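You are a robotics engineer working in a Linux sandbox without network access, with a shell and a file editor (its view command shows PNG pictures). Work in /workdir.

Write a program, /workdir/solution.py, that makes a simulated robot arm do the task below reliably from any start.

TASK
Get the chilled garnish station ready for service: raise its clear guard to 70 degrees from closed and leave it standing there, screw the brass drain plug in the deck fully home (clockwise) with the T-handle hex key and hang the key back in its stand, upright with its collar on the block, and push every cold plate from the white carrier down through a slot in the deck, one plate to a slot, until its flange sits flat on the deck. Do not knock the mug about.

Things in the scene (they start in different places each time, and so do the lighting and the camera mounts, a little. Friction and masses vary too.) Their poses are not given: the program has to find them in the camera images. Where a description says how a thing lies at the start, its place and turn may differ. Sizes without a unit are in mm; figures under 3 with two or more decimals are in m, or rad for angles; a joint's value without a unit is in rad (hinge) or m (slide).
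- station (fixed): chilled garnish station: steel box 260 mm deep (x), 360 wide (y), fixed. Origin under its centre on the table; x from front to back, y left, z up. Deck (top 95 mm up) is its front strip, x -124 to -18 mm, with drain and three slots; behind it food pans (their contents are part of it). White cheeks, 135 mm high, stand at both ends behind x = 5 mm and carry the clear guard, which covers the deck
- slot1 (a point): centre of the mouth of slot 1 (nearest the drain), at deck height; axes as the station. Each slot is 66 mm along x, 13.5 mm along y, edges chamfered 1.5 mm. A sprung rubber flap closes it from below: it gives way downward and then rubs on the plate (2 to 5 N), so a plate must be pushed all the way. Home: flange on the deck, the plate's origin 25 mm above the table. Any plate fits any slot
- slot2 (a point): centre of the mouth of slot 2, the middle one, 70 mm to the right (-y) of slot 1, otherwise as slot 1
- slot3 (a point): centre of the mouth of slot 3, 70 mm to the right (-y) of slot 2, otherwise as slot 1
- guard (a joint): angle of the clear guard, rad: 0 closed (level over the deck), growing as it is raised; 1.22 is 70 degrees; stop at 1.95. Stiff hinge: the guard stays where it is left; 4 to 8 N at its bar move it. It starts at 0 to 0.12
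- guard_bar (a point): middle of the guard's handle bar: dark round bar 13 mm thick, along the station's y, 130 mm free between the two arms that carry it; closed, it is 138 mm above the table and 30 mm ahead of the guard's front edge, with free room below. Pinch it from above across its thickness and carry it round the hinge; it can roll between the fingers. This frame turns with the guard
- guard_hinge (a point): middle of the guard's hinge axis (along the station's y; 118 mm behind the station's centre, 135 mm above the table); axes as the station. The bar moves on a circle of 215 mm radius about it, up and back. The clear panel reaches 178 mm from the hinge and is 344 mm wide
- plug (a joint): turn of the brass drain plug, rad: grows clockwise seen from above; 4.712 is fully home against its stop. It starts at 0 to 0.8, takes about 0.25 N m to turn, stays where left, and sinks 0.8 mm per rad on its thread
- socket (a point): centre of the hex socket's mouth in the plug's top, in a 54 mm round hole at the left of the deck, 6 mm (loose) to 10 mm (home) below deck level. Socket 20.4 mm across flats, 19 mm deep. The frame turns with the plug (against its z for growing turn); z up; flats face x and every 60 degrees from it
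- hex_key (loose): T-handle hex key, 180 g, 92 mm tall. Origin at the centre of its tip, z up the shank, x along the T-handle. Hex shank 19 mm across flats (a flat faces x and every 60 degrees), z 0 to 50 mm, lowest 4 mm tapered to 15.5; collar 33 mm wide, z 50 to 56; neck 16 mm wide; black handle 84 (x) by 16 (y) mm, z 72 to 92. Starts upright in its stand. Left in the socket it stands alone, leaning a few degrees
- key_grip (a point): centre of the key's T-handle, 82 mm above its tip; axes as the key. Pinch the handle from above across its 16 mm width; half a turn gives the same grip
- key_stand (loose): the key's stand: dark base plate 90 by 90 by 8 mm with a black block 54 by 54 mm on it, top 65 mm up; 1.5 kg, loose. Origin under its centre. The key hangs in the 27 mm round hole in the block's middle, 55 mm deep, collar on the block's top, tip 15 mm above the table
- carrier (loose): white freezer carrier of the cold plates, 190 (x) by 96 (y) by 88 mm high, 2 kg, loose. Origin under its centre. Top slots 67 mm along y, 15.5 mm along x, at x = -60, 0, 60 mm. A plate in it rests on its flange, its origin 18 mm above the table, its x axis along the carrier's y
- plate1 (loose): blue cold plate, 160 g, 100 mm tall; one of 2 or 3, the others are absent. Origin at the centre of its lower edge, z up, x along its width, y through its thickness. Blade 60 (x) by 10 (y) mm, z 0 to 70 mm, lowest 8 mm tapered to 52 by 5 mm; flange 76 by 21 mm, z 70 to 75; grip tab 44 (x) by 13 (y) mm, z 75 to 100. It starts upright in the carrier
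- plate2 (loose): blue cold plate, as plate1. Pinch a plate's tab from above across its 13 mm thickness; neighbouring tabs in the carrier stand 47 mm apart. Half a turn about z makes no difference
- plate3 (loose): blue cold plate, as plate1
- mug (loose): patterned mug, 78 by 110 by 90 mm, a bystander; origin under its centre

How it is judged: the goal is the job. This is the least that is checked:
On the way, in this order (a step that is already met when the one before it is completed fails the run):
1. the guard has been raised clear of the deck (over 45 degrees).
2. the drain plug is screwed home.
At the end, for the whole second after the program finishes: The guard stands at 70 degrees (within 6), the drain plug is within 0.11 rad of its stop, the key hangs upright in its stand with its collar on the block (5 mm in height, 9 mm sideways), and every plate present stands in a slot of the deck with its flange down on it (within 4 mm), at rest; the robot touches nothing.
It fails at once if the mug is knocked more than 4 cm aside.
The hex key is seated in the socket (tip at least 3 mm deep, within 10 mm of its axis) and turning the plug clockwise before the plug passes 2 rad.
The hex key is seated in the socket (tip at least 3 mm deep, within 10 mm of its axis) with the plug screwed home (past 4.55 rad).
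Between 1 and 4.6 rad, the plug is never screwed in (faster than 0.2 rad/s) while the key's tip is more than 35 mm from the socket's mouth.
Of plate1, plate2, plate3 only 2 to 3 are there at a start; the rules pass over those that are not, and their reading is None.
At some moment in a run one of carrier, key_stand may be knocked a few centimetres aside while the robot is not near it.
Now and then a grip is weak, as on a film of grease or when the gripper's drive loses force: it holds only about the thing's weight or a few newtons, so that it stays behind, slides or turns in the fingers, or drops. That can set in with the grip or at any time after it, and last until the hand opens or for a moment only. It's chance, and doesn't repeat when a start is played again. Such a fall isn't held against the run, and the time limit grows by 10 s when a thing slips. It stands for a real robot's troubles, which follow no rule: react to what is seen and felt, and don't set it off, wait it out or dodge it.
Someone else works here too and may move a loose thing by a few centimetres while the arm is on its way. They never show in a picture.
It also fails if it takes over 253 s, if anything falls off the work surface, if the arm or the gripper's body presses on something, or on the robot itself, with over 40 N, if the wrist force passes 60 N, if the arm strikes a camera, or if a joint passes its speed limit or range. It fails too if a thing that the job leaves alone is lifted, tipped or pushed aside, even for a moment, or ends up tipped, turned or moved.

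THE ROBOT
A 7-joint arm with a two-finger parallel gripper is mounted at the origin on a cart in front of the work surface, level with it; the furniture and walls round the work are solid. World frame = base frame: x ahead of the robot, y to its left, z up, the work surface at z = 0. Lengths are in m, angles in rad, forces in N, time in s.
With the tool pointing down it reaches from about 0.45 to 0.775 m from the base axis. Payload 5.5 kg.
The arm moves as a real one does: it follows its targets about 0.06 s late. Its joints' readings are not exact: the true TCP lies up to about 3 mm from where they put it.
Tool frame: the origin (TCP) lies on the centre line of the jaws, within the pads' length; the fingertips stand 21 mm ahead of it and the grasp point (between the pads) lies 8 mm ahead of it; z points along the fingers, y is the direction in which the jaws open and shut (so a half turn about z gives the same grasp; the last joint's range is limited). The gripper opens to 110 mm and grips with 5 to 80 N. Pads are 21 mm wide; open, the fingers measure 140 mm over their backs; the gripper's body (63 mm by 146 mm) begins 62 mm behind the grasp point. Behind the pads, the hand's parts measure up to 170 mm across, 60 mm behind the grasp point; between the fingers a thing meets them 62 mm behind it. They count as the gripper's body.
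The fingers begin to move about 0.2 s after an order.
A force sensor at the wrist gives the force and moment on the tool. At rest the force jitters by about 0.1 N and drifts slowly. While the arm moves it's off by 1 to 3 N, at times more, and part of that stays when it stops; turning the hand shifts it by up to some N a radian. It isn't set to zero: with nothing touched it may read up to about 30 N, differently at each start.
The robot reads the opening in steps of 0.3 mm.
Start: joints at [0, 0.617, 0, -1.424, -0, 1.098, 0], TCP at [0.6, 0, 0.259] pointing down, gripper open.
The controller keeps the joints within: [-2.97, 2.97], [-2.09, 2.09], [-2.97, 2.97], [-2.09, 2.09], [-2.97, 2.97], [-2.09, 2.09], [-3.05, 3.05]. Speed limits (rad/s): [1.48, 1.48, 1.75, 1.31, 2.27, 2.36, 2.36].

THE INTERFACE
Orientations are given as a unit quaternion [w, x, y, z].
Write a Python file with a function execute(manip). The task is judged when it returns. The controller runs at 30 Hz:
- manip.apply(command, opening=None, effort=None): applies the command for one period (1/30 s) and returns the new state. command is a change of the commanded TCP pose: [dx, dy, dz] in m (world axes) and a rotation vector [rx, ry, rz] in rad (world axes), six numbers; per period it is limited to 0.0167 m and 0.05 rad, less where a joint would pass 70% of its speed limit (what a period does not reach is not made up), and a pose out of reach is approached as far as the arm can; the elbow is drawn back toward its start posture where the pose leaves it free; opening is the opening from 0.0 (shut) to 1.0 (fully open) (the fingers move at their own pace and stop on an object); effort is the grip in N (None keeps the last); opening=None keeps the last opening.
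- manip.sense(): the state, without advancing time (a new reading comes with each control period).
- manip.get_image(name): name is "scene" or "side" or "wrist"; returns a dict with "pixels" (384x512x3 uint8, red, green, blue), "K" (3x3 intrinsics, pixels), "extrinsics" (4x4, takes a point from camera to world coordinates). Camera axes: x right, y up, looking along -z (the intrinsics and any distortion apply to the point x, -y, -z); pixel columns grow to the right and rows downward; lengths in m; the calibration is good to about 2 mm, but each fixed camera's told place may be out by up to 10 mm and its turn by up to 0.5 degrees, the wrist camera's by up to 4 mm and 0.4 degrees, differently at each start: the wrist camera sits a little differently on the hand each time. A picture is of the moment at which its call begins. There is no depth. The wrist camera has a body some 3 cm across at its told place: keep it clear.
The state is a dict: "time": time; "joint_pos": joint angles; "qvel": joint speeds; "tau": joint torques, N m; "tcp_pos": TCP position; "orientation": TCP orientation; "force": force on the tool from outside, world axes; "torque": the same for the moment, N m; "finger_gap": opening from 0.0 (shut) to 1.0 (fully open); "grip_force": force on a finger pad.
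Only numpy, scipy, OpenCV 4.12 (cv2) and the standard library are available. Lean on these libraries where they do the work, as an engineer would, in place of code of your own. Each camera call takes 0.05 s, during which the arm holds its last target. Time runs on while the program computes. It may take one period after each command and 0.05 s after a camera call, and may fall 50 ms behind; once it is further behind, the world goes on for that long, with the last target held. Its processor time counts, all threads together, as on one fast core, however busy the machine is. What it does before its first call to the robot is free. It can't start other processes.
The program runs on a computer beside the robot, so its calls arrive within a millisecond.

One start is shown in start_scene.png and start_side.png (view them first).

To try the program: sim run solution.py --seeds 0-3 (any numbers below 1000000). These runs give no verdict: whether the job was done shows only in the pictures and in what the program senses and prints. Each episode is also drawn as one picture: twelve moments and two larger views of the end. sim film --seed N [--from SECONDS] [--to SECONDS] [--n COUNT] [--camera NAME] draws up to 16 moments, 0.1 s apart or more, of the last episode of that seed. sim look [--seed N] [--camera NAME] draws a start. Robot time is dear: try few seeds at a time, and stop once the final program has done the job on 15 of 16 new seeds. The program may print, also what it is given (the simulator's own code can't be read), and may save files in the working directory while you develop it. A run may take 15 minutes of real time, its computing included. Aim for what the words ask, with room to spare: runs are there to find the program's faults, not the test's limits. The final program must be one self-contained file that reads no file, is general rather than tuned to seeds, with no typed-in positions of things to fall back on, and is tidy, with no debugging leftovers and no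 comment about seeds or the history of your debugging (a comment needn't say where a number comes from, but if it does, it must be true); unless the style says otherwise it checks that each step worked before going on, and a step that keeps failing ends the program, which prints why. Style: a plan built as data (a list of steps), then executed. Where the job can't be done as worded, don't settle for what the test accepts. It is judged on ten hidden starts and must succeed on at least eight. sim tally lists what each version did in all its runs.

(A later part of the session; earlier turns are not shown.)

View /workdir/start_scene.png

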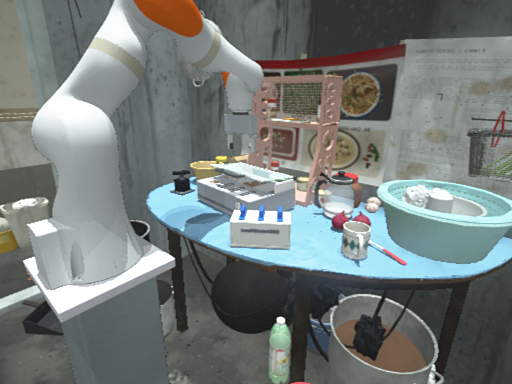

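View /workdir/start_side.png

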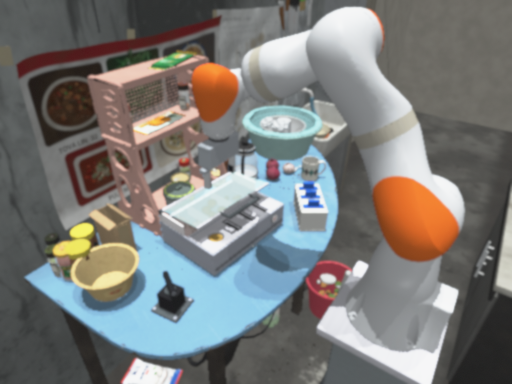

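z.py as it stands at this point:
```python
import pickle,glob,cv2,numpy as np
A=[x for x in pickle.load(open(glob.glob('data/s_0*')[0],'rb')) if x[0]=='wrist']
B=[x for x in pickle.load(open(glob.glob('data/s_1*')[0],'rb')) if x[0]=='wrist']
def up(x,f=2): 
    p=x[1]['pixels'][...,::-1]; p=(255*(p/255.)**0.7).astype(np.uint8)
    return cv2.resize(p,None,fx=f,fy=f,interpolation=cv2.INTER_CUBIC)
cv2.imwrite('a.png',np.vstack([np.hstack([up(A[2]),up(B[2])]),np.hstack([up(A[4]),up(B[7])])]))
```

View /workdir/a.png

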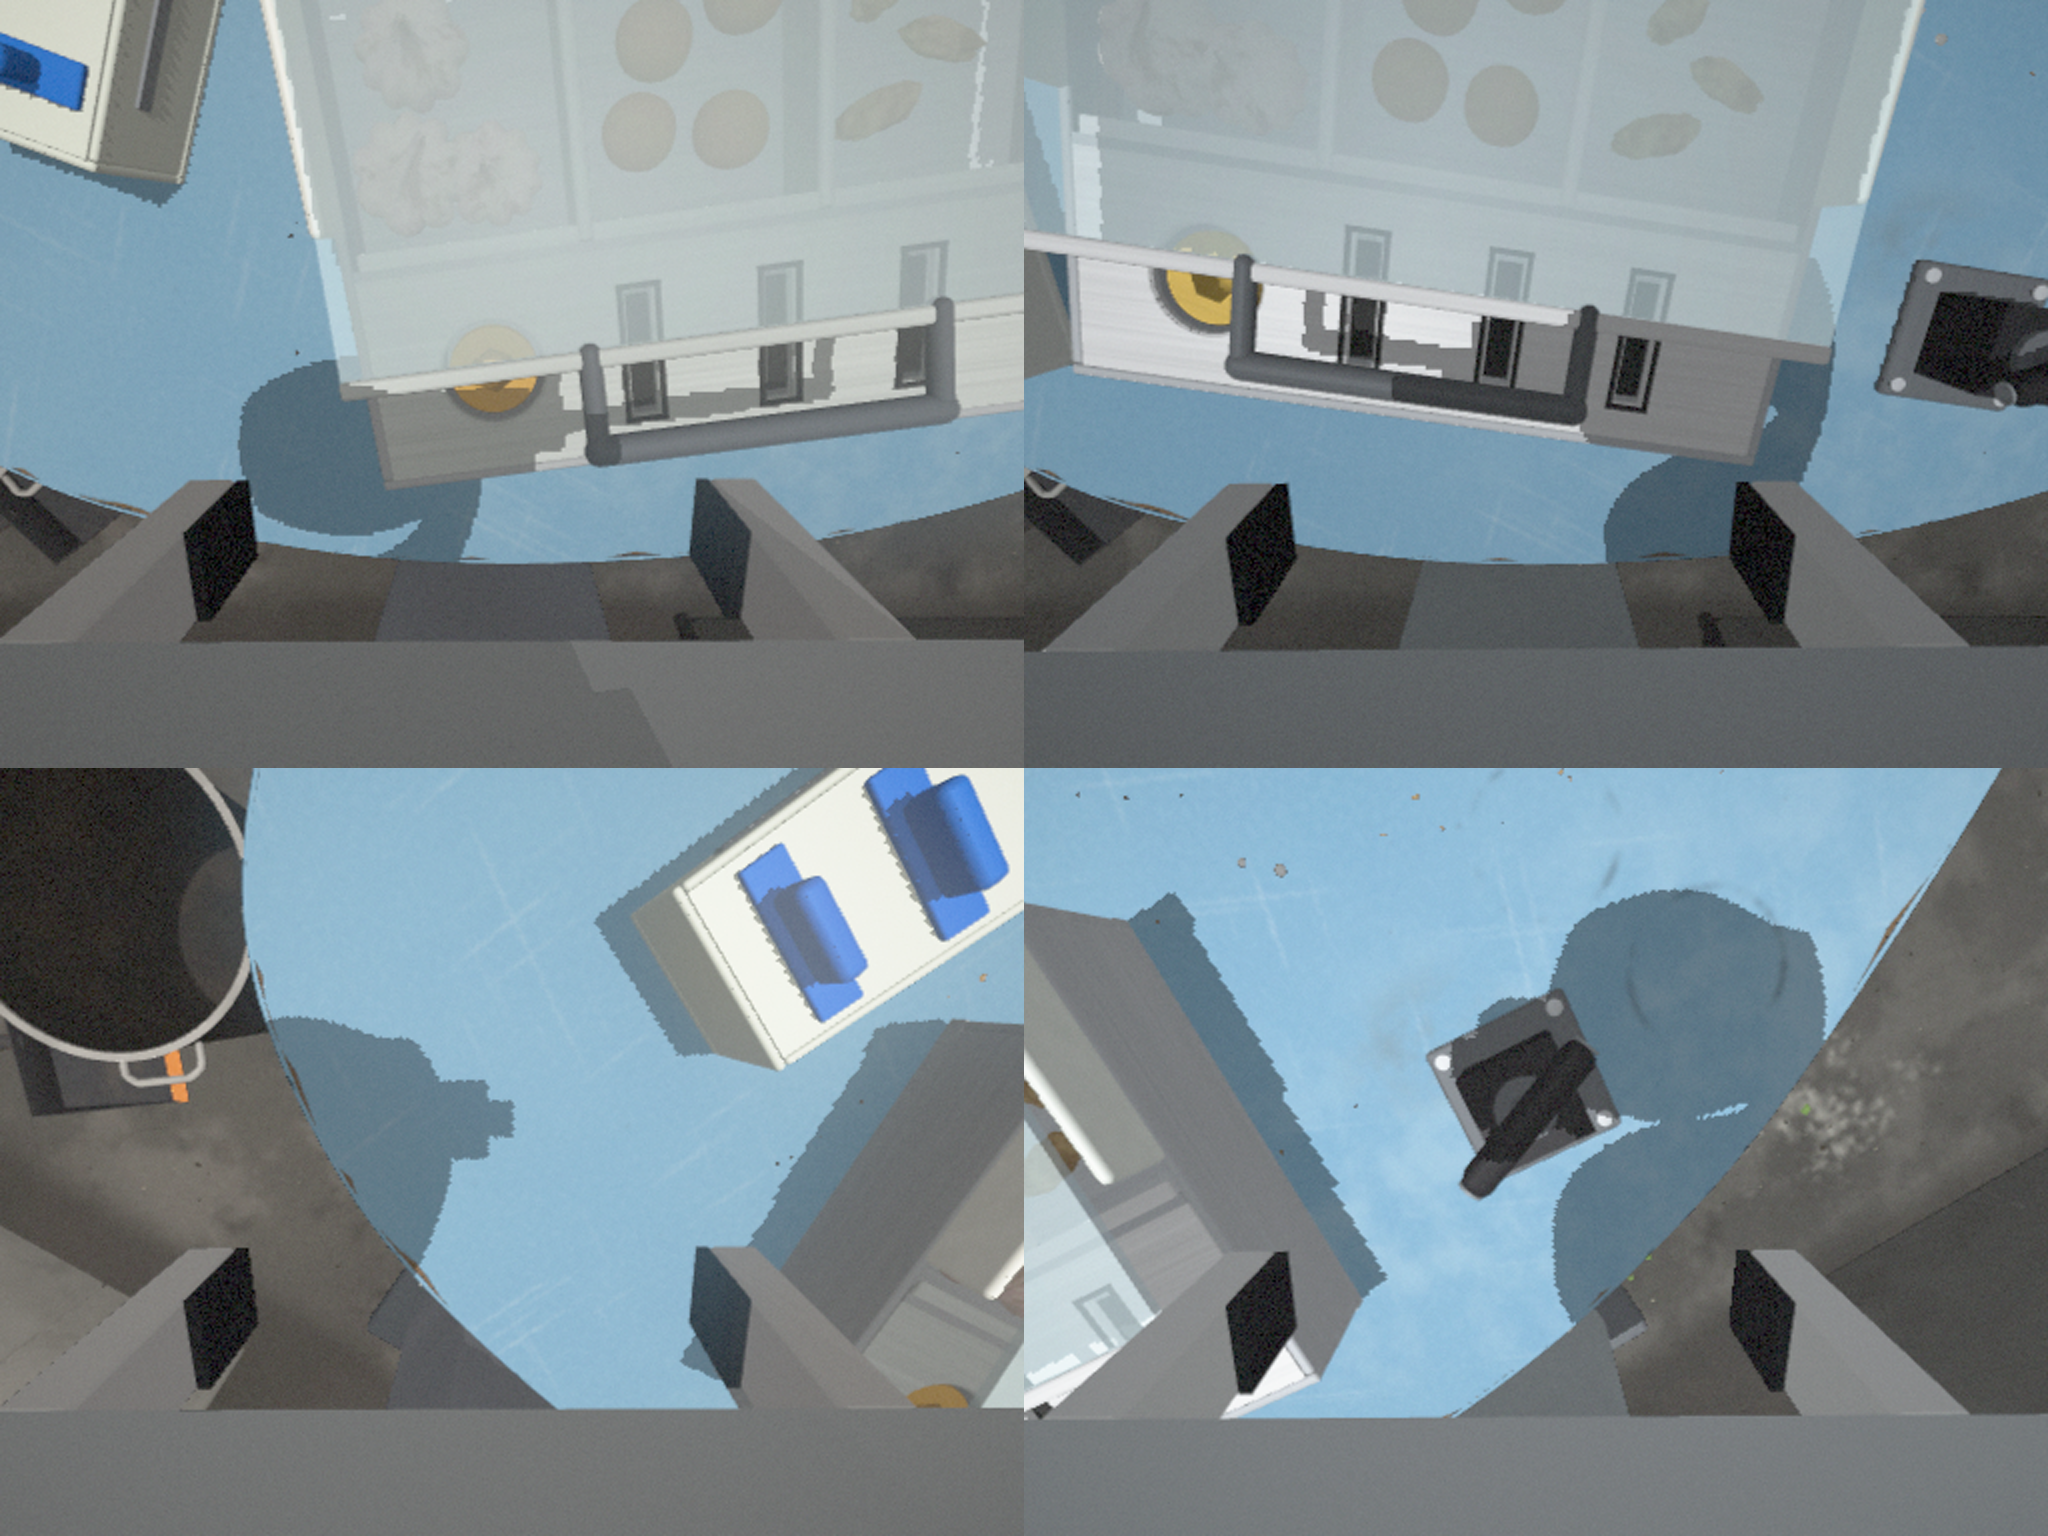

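```bash
cd /workdir; cat > z.py <<'E'
import pickle,glob,cv2,numpy as np
from scipy.spatial.transform import Rotation as Rot
A=[x for x in pickle.load(open(glob.glob('data/s_0*')[0],'rb')) if x[0]=='wrist']
B=[x for x in pickle.load(open(glob.glob('data/s_1*')[0],'rb')) if x[0]=='wrist']
def T_of(s):
    q=s['orientation'];T=np.eye(4);T[:3,:3]=Rot.from_quat([q[1],q[2],q[3],q[0]]).as_matrix();T[:3,3]=s['tcp_pos'];return T
out=[]
for x in (A[0],B[0]):
    _,im,s=x
    C=np.linalg.inv(im['extrinsics'])@T_of(s)
    p=im['pixels'][...,::-1]; p=(255*(p/255.)**0.5).astype(np.uint8)
    f=4;p=cv2.resize(p,None,fx=f,fy=f,interpolation=cv2.INTER_CUBIC)
    for sy in(-1,1):
        P=np.array([[-10.5,55*sy,21],[10.5,55*sy,21],[10.5,55*sy,-5],[-10.5,55*sy,-5],[-31.5,30*sy,-54]])/1e3
        c=(P@C[:3,:3].T+C[:3,3])*[1,-1,-1]; uv=(c@im['K'].T);uv=uv[:,:2]/uv[:,2:]
        print(uv.round(1))
        for u in uv: cv2.circle(p,tuple(((u+.5)*f).astype(int)),4,(0,0,255),-1)
    out.append(p[f*220:f*340])
cv2.imwrite('a.png',np.vstack(out))
for x in A: print((np.linalg.inv(T_of(x[2]))@x[1]['extrinsics'])[:3,3]*1e3)
E
python3 z.py
```

View /workdir/a.png

```text
[[352.7 233.2]
 [348.8 271.1]
 [368.  302.1]
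 [373.6 257.9]
 [360.5 275.1]]
[[130.3 233. ]
 [134.7 271. ]
 [112.6 301.9]
 [106.4 257.8]
 [106.2 274.9]]
[[352.7 233.2]
 [348.8 271.1]
 [368.  302.1]
 [373.6 257.9]
 [360.6 275.1]]
[[130.3 233. ]
 [134.7 271. ]
 [112.6 301.9]
 [106.3 257.8]
 [106.2 274.9]]
[ -68.82542278   -3.64405774 -117.19692283]
[ -68.82522104   -3.6390367  -117.19229218]
[ -68.82345723   -3.64097129 -117.19311164]
[ -68.82400035   -3.64000159 -117.19608998]
[ -68.82435231   -3.64372777 -117.19359046]
[ -68.82444741   -3.6383436  -117.19341796]
[ -68.82269425   -3.64100677 -117.19707793]
[ -68.82457818   -3.64032163 -117.19377618]
```

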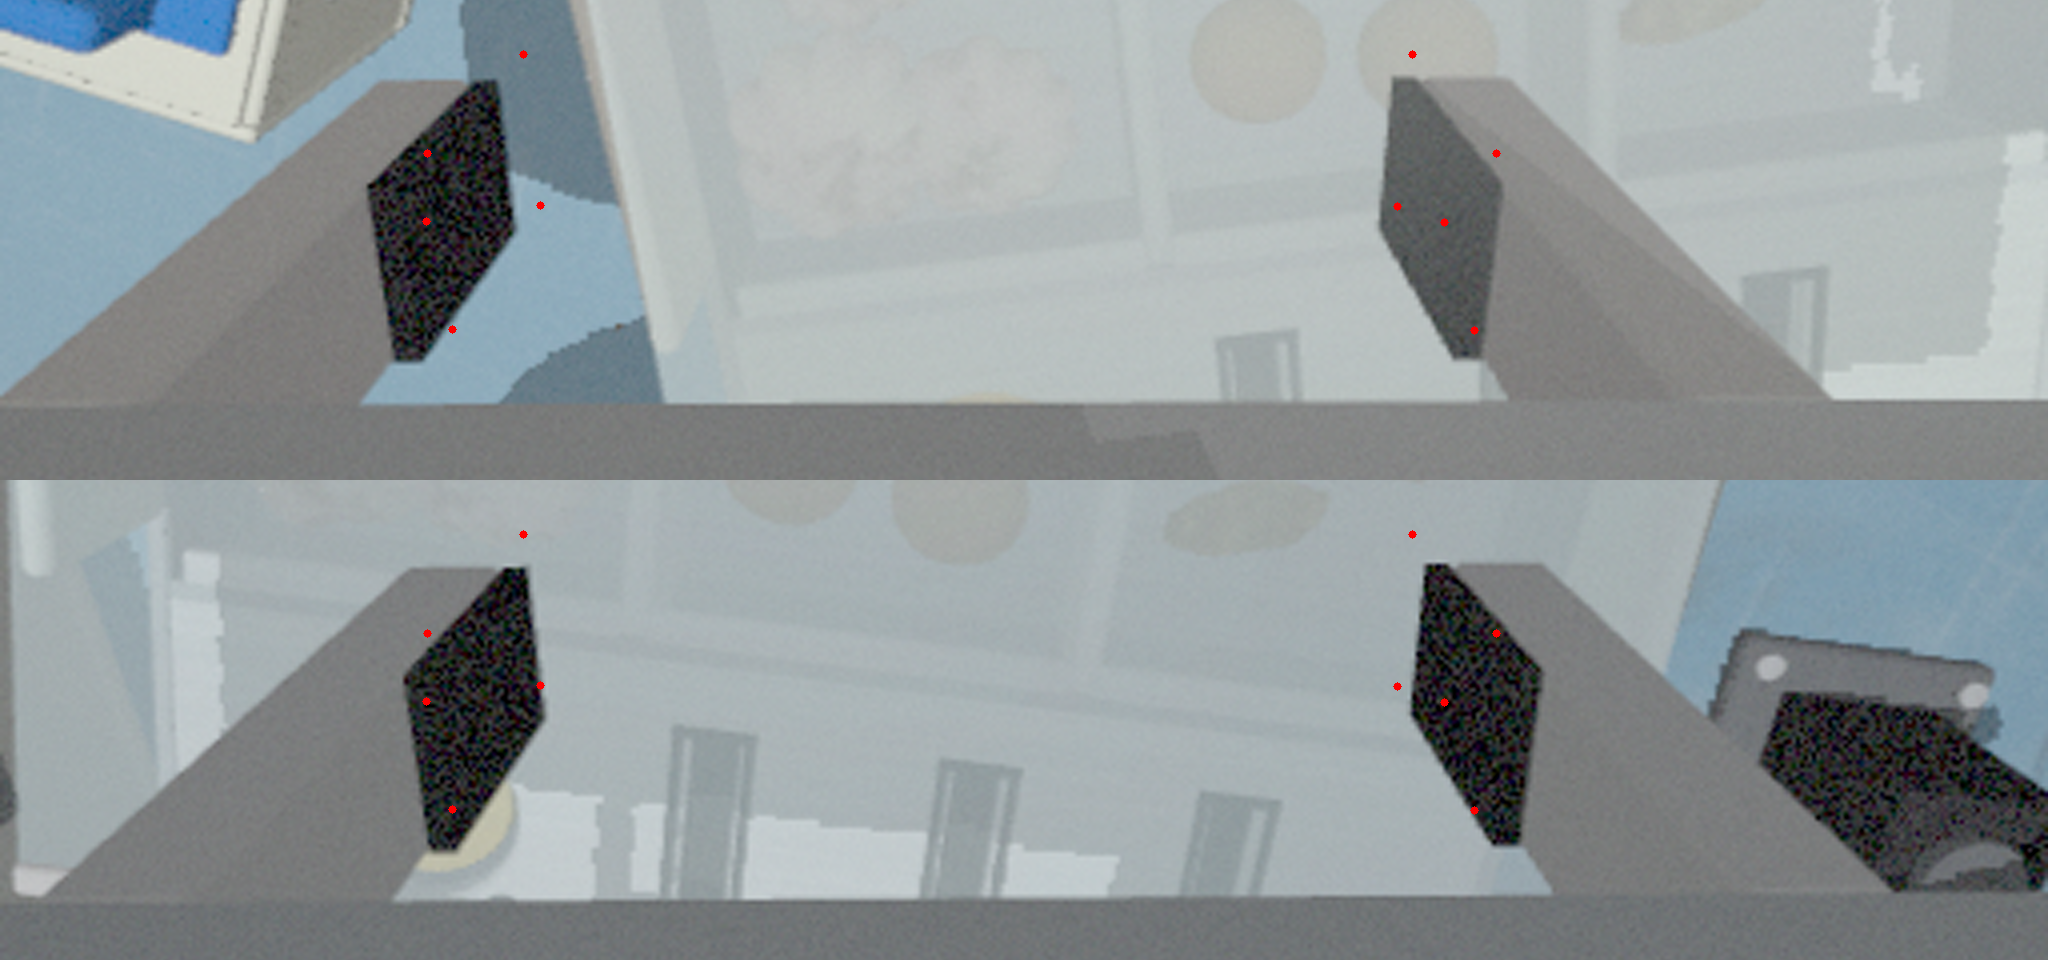

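```bash
cd /workdir; mkdir -p src; cat > src/a_vision.py <<'E'
import itertools
from collections import namedtuple

import cv2
import numpy as np
from scipy.optimize import least_squares
from scipy.spatial.transform import Rotation

cv2.setNumThreads(1)
MM = 1e-3


# ---------------------------------------------------------------- geometry

def frame(position=(0, 0, 0), rotvec=(0, 0, 0)):
    T = np.eye(4)
    T[:3, :3] = cv2.Rodrigues(np.array(rotvec, float))[0]
    T[:3, 3] = position
    return T


def upright(x, y, yaw, z=0.0):
    return frame((x, y, z), (0, 0, yaw))


def moved(T, points):
    return np.asarray(points, float) @ T[:3, :3].T + T[:3, 3]


def yaw_of(T):
    return np.arctan2(T[1, 0], T[0, 0])


def wrap(angle, period=2 * np.pi):
    return (angle + period / 2) % period - period / 2


def capped(vector, limit):
    return vector * min(1.0, limit / max(np.linalg.norm(vector), 1e-12))


def box(xs, ys, zs):
    """Corners of a box; sizes in mm, result in m."""
    return np.array(list(itertools.product(xs, ys, zs)), float) * MM


def prism(radius, zs, sides=24, phase=0.0):
    """Corners of a regular prism about z; sizes in mm, result in m."""
    a = phase + np.arange(sides) * 2 * np.pi / sides
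    return np.array([(radius * np.cos(b), radius * np.sin(b), z) for z in zs for b in a]) * MM


def rounded(corners, radius):
    """A point, line or box grown by a radius in mm."""
    ball = np.vstack([prism(radius * np.cos(e), [radius * np.sin(e)], 12)
                      for e in np.radians([-90, -60, -30, 0, 30, 60, 90])])
    return np.unique((corners[:, None] + ball).reshape(-1, 3).round(6), axis=0)


# ---------------------------------------------------------------- outline fitting

# A convex body. Its outline is sought in the picture channel `channel`, where the body is
# higher (sign 1) or lower (-1) than its surroundings, or either (0). With no channel it only
# hides what is listed after it. A `merged` body shows no outline against other merged ones.
Solid = namedtuple("Solid", "points channel sign merged", defaults=(None, 0, False))
Fit = namedtuple("Fit", "params support")


def placed(T, solids):
    return [s._replace(points=moved(T, s.points)) for s in solids]


class View:
    """One picture, with the camera's pose and the bodies known to block its sight."""

    def __init__(self, image, camera, blockers=()):
        self.K, self.camera = np.array(image["K"]), camera
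        to_camera = np.diag([1.0, -1.0, -1.0]) @ np.linalg.inv(camera)[:3]
        self.P = self.K @ to_camera
        rgb = cv2.GaussianBlur(image["pixels"].astype(np.float32), (0, 0), 0.7)
        r, g, b = cv2.split(rgb)
        total = r + g + b + 45
        self.channels = {
            "light": np.log(total),
            "tint": 3 * (b - r) / total,                    # blue table against grey things
            "blue": 3 * (b - g) / total,                    # the plates against all else
            "brass": 3 * (np.minimum(r, 1.3 * g) - b) / total,
        }
        self.clear = np.zeros(r.shape, np.uint8)
        self.clear[3:-3, 3:-3] = 1
        self.clear &= 1 - cv2.dilate(self.mask(blockers), np.ones((7, 7), np.uint8))

    def project(self, points):
        p = points @ self.P[:, :3].T + self.P[:, 3]
        return p[..., :2] / np.maximum(p[..., 2:], 0.01)

    def on_plane(self, pixel, z):
        """The point at height z seen at a pixel."""
        ray = np.linalg.solve(self.P[:, :3], [pixel[0], pixel[1], 1.0])
        eye = self.camera[:3, 3]
        return eye + ray * (z - eye[2]) / ray[2]

    def mask(self, solids):
        mask = np.zeros(self.channels["light"].shape, np.uint8)
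        for solid in solids:
            hull = cv2.convexHull(np.round(self.project(solid.points) * 8).astype(np.int32))
            cv2.fillConvexPoly(mask, hull, 1, shift=3)
        return mask

    def sample(self, picture, pixels):
        flat = pixels.reshape(len(pixels), -1, 2).astype(np.float32)
        values = cv2.remap(picture, flat, None, cv2.INTER_LINEAR, borderMode=cv2.BORDER_REPLICATE)
        return values.reshape(pixels.shape[:-1])

    def outline(self, solids, spacing=3.0):
        """Visible outline samples: solid, the two corners, share between them, outward normal."""
        pixels = [self.project(s.points) for s in solids]
        hulls = [cv2.convexHull(p.astype(np.float32), returnPoints=False)[:, 0] for p in pixels]
        sides = [np.roll(p[h], -1, 0) - p[h] for p, h in zip(pixels, hulls)]
        lengths = [np.linalg.norm(s, axis=1) + 1e-9 for s in sides]
        normals = [s[:, ::-1] * [1, -1] / n[:, None] for s, n in zip(sides, lengths)]
        first = np.cumsum([0] + [len(p) for p in pixels])
        rows = [np.zeros((0, 6))]
        for k, solid in enumerate(solids):
            if solid.channel is None:
                continue
            ends = np.cumsum(lengths[k])
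            along = np.arange(spacing / 2, ends[-1], spacing)
            side = np.searchsorted(ends, along)
            share = 1 - (ends[side] - along) / lengths[k][side]
            at = pixels[k][hulls[k][side]] + share[:, None] * sides[k][side]
            index = np.clip(np.round(at).astype(int), 0, np.array(self.clear.shape[::-1]) - 1)
            seen = self.clear[index[:, 1], index[:, 0]] > 0
            for m, other in enumerate(solids):
                if m < k or (m > k and solid.merged and other.merged):
                    reach = (pixels[m][hulls[m]] * normals[m]).sum(1)
                    seen &= (at @ normals[m].T - reach).max(1) > 1.0
            rows.append(np.column_stack([
                np.full(len(side), k), first[k] + hulls[k][side],
                first[k] + np.roll(hulls[k], -1)[side], share, normals[k][side]])[seen])
        rows = np.vstack(rows)
        return (*rows[:, :3].astype(int).T, rows[:, 3:4], rows[:, 4:])

    def slopes(self, solids, owner, at, normal, offsets):
        """Edge strength at the given offsets along each sample's normal."""
        slope = np.zeros((len(at), len(offsets)))
        line = at[:, None] + offsets[:, None] * normal[:, None]
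        for k in np.unique(owner):
            mine, picture = owner == k, self.channels[solids[k].channel]
            step = 0.75 * normal[mine, None]
            drop = self.sample(picture, line[mine] - step) - self.sample(picture, line[mine] + step)
            slope[mine] = drop * solids[k].sign if solids[k].sign else np.abs(drop)
        return slope


def corners_of(solids):
    return np.vstack([s.points for s in solids])


def fit_outline(views, model, start, spread, reaches=(6, 4, 2.5, 2), faint=0.03):
    """Adjust the parameters of model(params) -> solids until its outline lies on picture edges.

    `spread` is how far each parameter may be expected to lie from its start. The support is
    the share of the visible outline that ends up on an edge."""
    start, spread = np.array(start, float), np.array(spread, float)
    params, support = start, 0.0
    for reach in reaches:
        solids, matches, total = model(params), [], 0
        corners = corners_of(solids)
        offsets = np.arange(-reach, reach + 0.01, 0.25)
        for view in views:
            owner, i, j, share, normal = view.outline(solids)
            total += len(owner)
            pixels = view.project(corners)
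            at = pixels[i] * (1 - share) + pixels[j] * share
            slope = view.slopes(solids, owner, at, normal, offsets)
            best = (slope * (1 - 0.5 * (offsets / reach) ** 2)).argmax(1)
            peak = slope[np.arange(len(best)), best][:, None]
            near = np.abs(offsets - offsets[best, None]) <= 1.25
            weight = np.clip(slope - 0.6 * peak, 0, None) * near + 1e-12
            edge = at + normal * ((weight @ offsets) / weight.sum(1))[:, None]
            good = (peak[:, 0] > faint) & (best > 0) & (best < len(offsets) - 1)
            matches.append((view, i[good], j[good], share[good], normal[good], edge[good]))
        if sum(len(m[1]) for m in matches) < 15:
            return Fit(params, 0.0)

        def misses(p):
            corners, out = corners_of(model(p)), []
            for view, i, j, share, normal, edge in matches:
                at = view.project(corners[i]) * (1 - share) + view.project(corners[j]) * share
                out.append(((at - edge) * normal).sum(1))
            return np.concatenate(out)

        def residuals(scaled):
            miss, width = misses(start + scaled * spread), reach / 4
            return np.r_[np.sign(miss) * width * np.sqrt(np.log1p((miss / width) ** 2)), scaled]

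        scaled = least_squares(residuals, (params - start) / spread, max_nfev=6, ftol=1e-3).x
        params = start + scaled * spread
        support = np.sum(np.abs(misses(params)) < 1.0) / total
    return Fit(params, support)


def search_outline(view, solids, centre, radius, step, yaws, strong=0.12):
    """The (x, y, yaw) near a centre at which upright solids best lie on picture edges."""
    ticks = np.arange(-radius, radius + step / 2, step)
    shifts = np.array([(x, y, 0) for x in ticks for y in ticks])
    blur = 0.5 * step * view.K[0, 0] / (view.camera[2, 3] - corners_of(solids)[:, 2].mean())
    headings = np.arange(16) * np.pi / 8
    maps = {}
    for channel, sign in {(s.channel, s.sign) for s in solids if s.channel}:
        gx, gy = (cv2.Sobel(view.channels[channel], -1, *d, scale=1.5 / 8) for d in ((1, 0), (0, 1)))
        size = np.hypot(gx, gy) + 1e-6
        weight = np.clip(size / strong - 0.15, 0, 1) * view.clear
        layers = []
        for c, s in zip(np.cos(headings).astype(np.float32), np.sin(headings).astype(np.float32)):
            agree = -(gx * c + gy * s) / size
            agree = np.maximum(agree * sign, 0) if sign else agree
            layers.append(cv2.GaussianBlur(np.square(np.square(agree * agree)) * weight, (0, 0), blur))
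        maps[channel, sign] = layers
    best = (-1.0, None)
    for yaw in yaws:
        posed = placed(upright(*centre[:2], yaw), solids)
        owner, i, j, share, normal = view.outline(posed, spacing=7.0)
        if not len(owner):
            continue
        corners = corners_of(posed)
        points = corners[i] * (1 - share) + corners[j] * share
        pixels = view.project(points[:, None] + shifts)
        heading = np.round(np.arctan2(normal[:, 1], normal[:, 0]) * 8 / np.pi).astype(int) % 16
        score = np.zeros(len(shifts))
        for k, h in set(zip(owner, heading)):
            layer = maps[solids[k].channel, solids[k].sign][h]
            score += view.sample(layer, pixels[(owner == k) & (heading == h)]).sum(0)
        top = score.argmax()
        if score[top] / len(owner) > best[0]:
            best = (score[top] / len(owner), np.r_[centre[:2] + shifts[top, :2], yaw])
    return best[1]
E
cat > dev.py <<'E'
import pickle,glob,cv2,numpy as np,time
from scipy.spatial.transform import Rotation as Rot
def T_of(s):
    q=s['orientation'];T=np.eye(4);T[:3,:3]=Rot.from_quat([q[1],q[2],q[3],q[0]]).as_matrix();T[:3,3]=s['tcp_pos'];return T
def load(p): return [x for x in pickle.load(open(glob.glob(p)[0],'rb')) if x[0]=='wrist']
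def draw(im,view,solids,f=2,gamma=0.6,crop=None):
    p=im['pixels'][...,::-1]; p=(255*(p/255.)**gamma).astype(np.uint8)
    p=cv2.resize(p,None,fx=f,fy=f,interpolation=cv2.INTER_CUBIC)
    if solids:
        o,i,j,sh,n=view.outline(solids); c=view.project(np.vstack([s.points for s in solids]))
        for u in c[i]*(1-sh)+c[j]*sh: cv2.circle(p,tuple(((u+.5)*f-.5).round().astype(int)),1,(0,0,255),-1)
    if crop: p=p[crop[1]*f:crop[3]*f,crop[0]*f:crop[2]*f]
    return p
def tile(ims,n,name='a.png'):
    ims=list(ims)
    while len(ims)%n: ims.append(ims[0]*0)
    cv2.imwrite(name,np.vstack([np.hstack(ims[i:i+n]) for i in range(0,len(ims),n)]))
def ortho(im,view,T,z,xr,yr,res=0.0005,gamma=0.6):
    xs=np.arange(xr[1],xr[0],-res);ys=np.arange(yr[1],yr[0],-res)
    X,Y=np.meshgrid(xs,ys,indexing='ij');P=np.stack([X,Y,X*0+z],-1)@T[:3,:3].T+T[:3,3]
    p=im['pixels'][...,::-1]; p=(255*(p/255.)**gamma).astype(np.uint8)
    return cv2.remap(p,view.project(P).astype(np.float32),None,cv2.INTER_CUBIC)
E
cat > t1.py <<'E'
from dev import *
exec(open('src/a_vision.py').read())
np.set_printoptions(precision=4,suppress=True,linewidth=150)
D=[load('data/s_0*'),load('data/s_1*')]
def pads(z0=-12,t=3): return [Solid(box((-10.5,10.5),(55*s,(55+t)*s),(z0,21)),'light',-1) for s in(-1,1)]
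ims=[]
for d in D:
    _,im,s=d[0]
    mount=np.linalg.inv(T_of(s))@im['extrinsics']
    v=View(im,mount)
    t=time.process_time()
    model=lambda p: placed(frame(p[:3],p[3:6]),pads(p[6],p[7]))
    f=fit_outline([v],model,[0,0,0,0,0,0,-12,3],[.004]*3+[.004]*3+[5,2],reaches=(14,10,6,3,2))
    print(f,time.process_time()-t)
    ims.append(draw(im,v,model(f.params),4,.5,(0,220,512,340)))
tile(ims,1)
E
python3 t1.py
```

View /workdir/a.png

```text
Fit(params=array([ 0.0022,  0.0026, -0.0021, -0.0025,  0.0004, -0.0013, -5.5216,  2.4945]), support=np.float64(1.0)) 0.11012652199999984
Fit(params=array([ 0.0026, -0.0012, -0.0029, -0.0032,  0.0006, -0.0033, -5.7745,  2.1954]), support=np.float64(0.9646017699115044)) 0.11103243499999982
```

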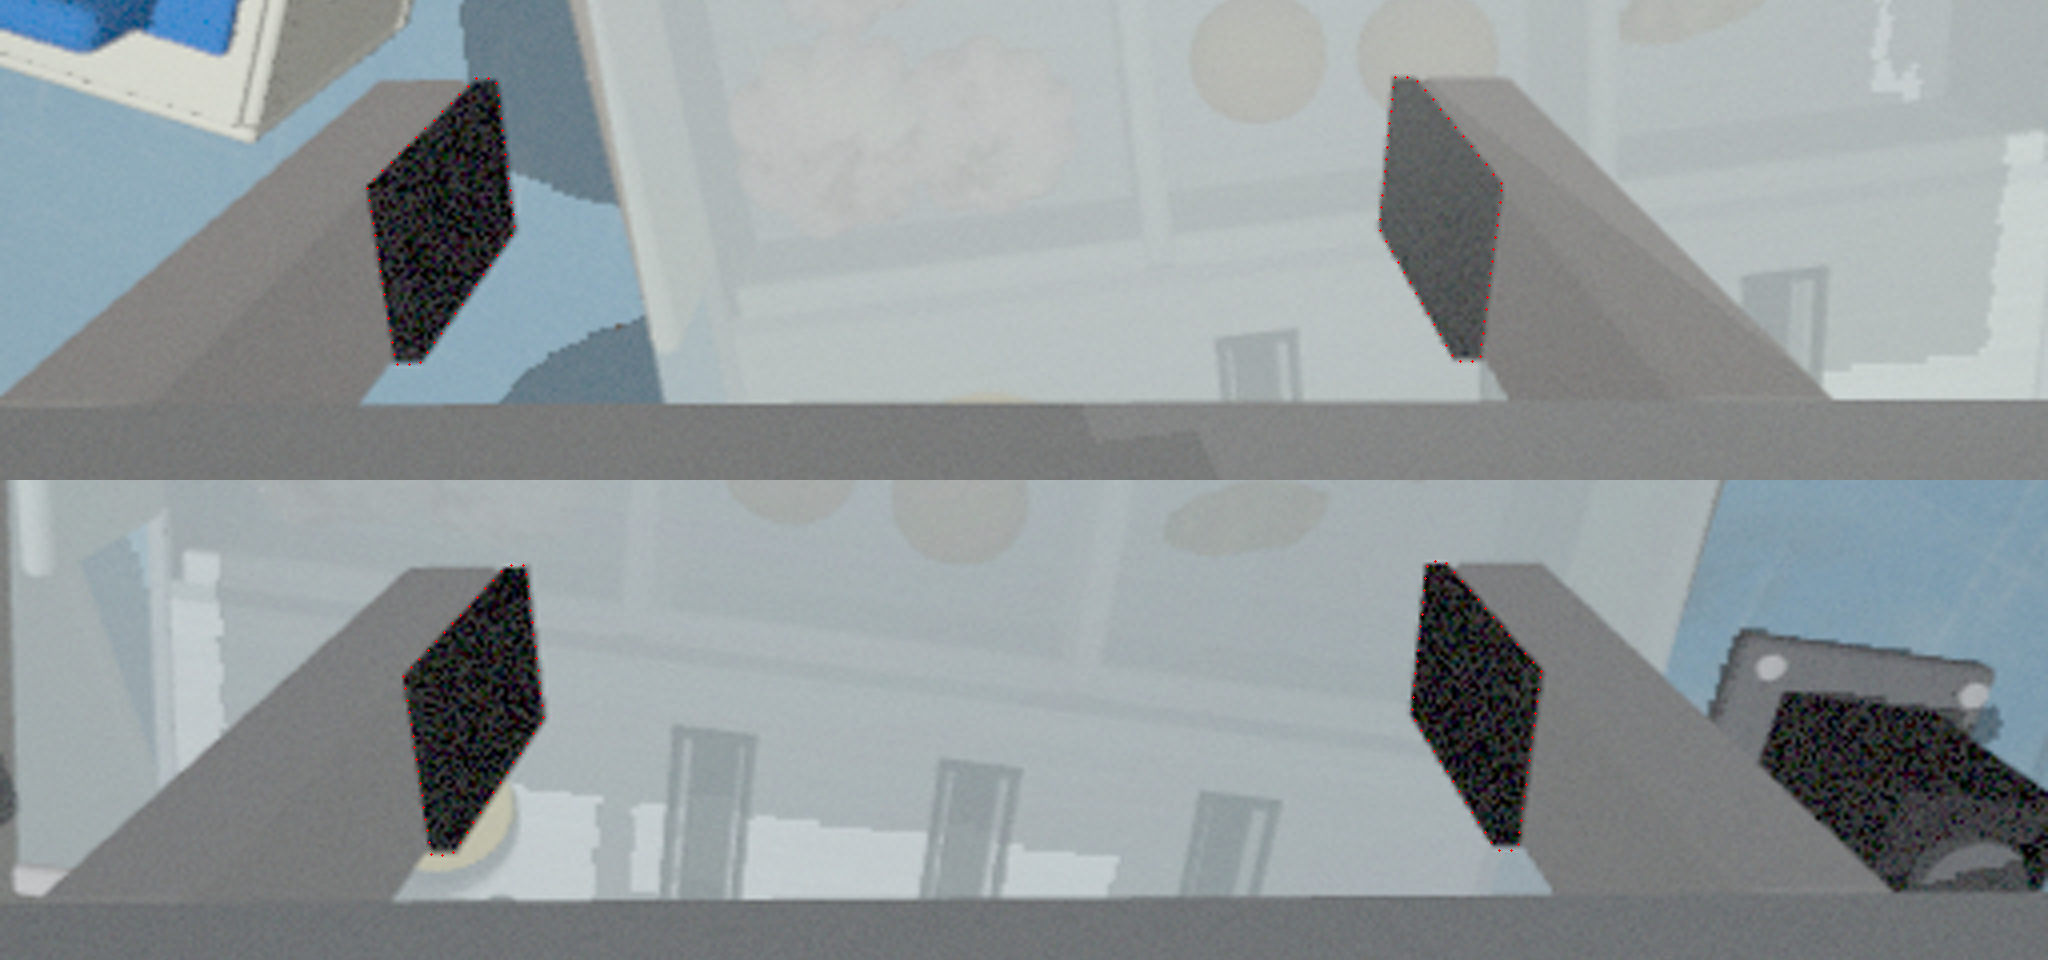

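```bash
cd /workdir; python3 - <<'E'
s=open('src/a_vision.py').read()
s=s.replace('"light": np.log(total),','"light": total / cv2.blur(total, (31, 31)),')
open('src/a_vision.py','w').write(s)
E
cat > t2.py <<'E'
from dev import *
exec(open('src/a_vision.py').read())
np.set_printoptions(precision=4,suppress=True,linewidth=150)
D=[load('data/s_0*'),load('data/s_1*')]
PADS=[Solid(box((-10.5,10.5),(55*s,57.5*s),(-5,21)),'light',-1) for s in(-1,1)]
def hand(g=110):
    return [Solid(box((-32,32),(-85,85),(-110,-54)))]+[Solid(np.vstack([box((-11,11),(s*g/2,s*(g/2+13)),(21,)),box((-14,14),(s*g/2,s*(g/2+25)),(-54,))])) for s in(-1,1)]
def guard(a,arm=71,rail=178):
    T=frame((.118,0,.135),(0,a,0))
    return placed(T,[Solid(rounded(box((-215,),(-arm,arm),(3,)),6.5),'light',-1,True)]+[Solid(rounded(box((-215,-rail),(s*arm,),(3,)),5),'light',-1,True) for s in(-1,1)])
ims=[]
for d in D:
    _,im,s=d[0]
    mount=np.linalg.inv(T_of(s))@im['extrinsics']
    model=lambda p: placed(frame(p[:3],p[3:6]),PADS)
    f=fit_outline([View(im,mount)],model,[0]*6,[.003]*3+[.003]*3,reaches=(14,10,6,3,2));print(f)
    mount=np.linalg.inv(frame(f.params[:3],f.params[3:]))@mount
    V=[View(x[1],T_of(x[2])@mount,placed(T_of(x[2]),hand())) for x in d]
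    t=time.process_time()
    c=search_outline(V[1],guard(.06),np.array([.56,0]),.1,.006,np.arange(-.5,.5,.05));print(c,time.process_time()-t)
    model=lambda p: placed(upright(*p[:3]),guard(*p[3:]))
    f=fit_outline([V[1],V[2],V[5]],model,[*c,.06,71,178],[.01,.01,.05,.06,3,3]);print(f,time.process_time()-t)
    ims+=[draw(d[2][1],V[2],model(f.params)),cv2.resize(ortho(d[1][1],V[1],upright(*f.params[:3]),.095,(-.15,.15),(-.2,.2)),(1024,768))]
tile(ims,2)
E
python3 t2.py
```

View /workdir/a.png

```text
Fit(params=array([ 0.0022,  0.0026, -0.0026, -0.0007, -0.    , -0.0016]), support=np.float64(0.9642857142857143))
[ 0.508 -0.1    0.15 ] 0.33491357499999985
Fit(params=array([  0.5037,  -0.1094,   0.1322,  -0.026 ,  71.    , 178.    ]), support=np.float64(0.7602040816326531)) 1.1027199159999999
Fit(params=array([ 0.0028, -0.0013, -0.0032, -0.0013,  0.0001, -0.0025]), support=np.float64(0.9823008849557522))
[ 0.532  0.032 -0.15 ] 0.309775632
Fit(params=array([  0.5288,   0.0323,  -0.1454,   0.0325,  71.    , 178.    ]), support=np.float64(0.9307875894988067)) 0.8236246380000001
```

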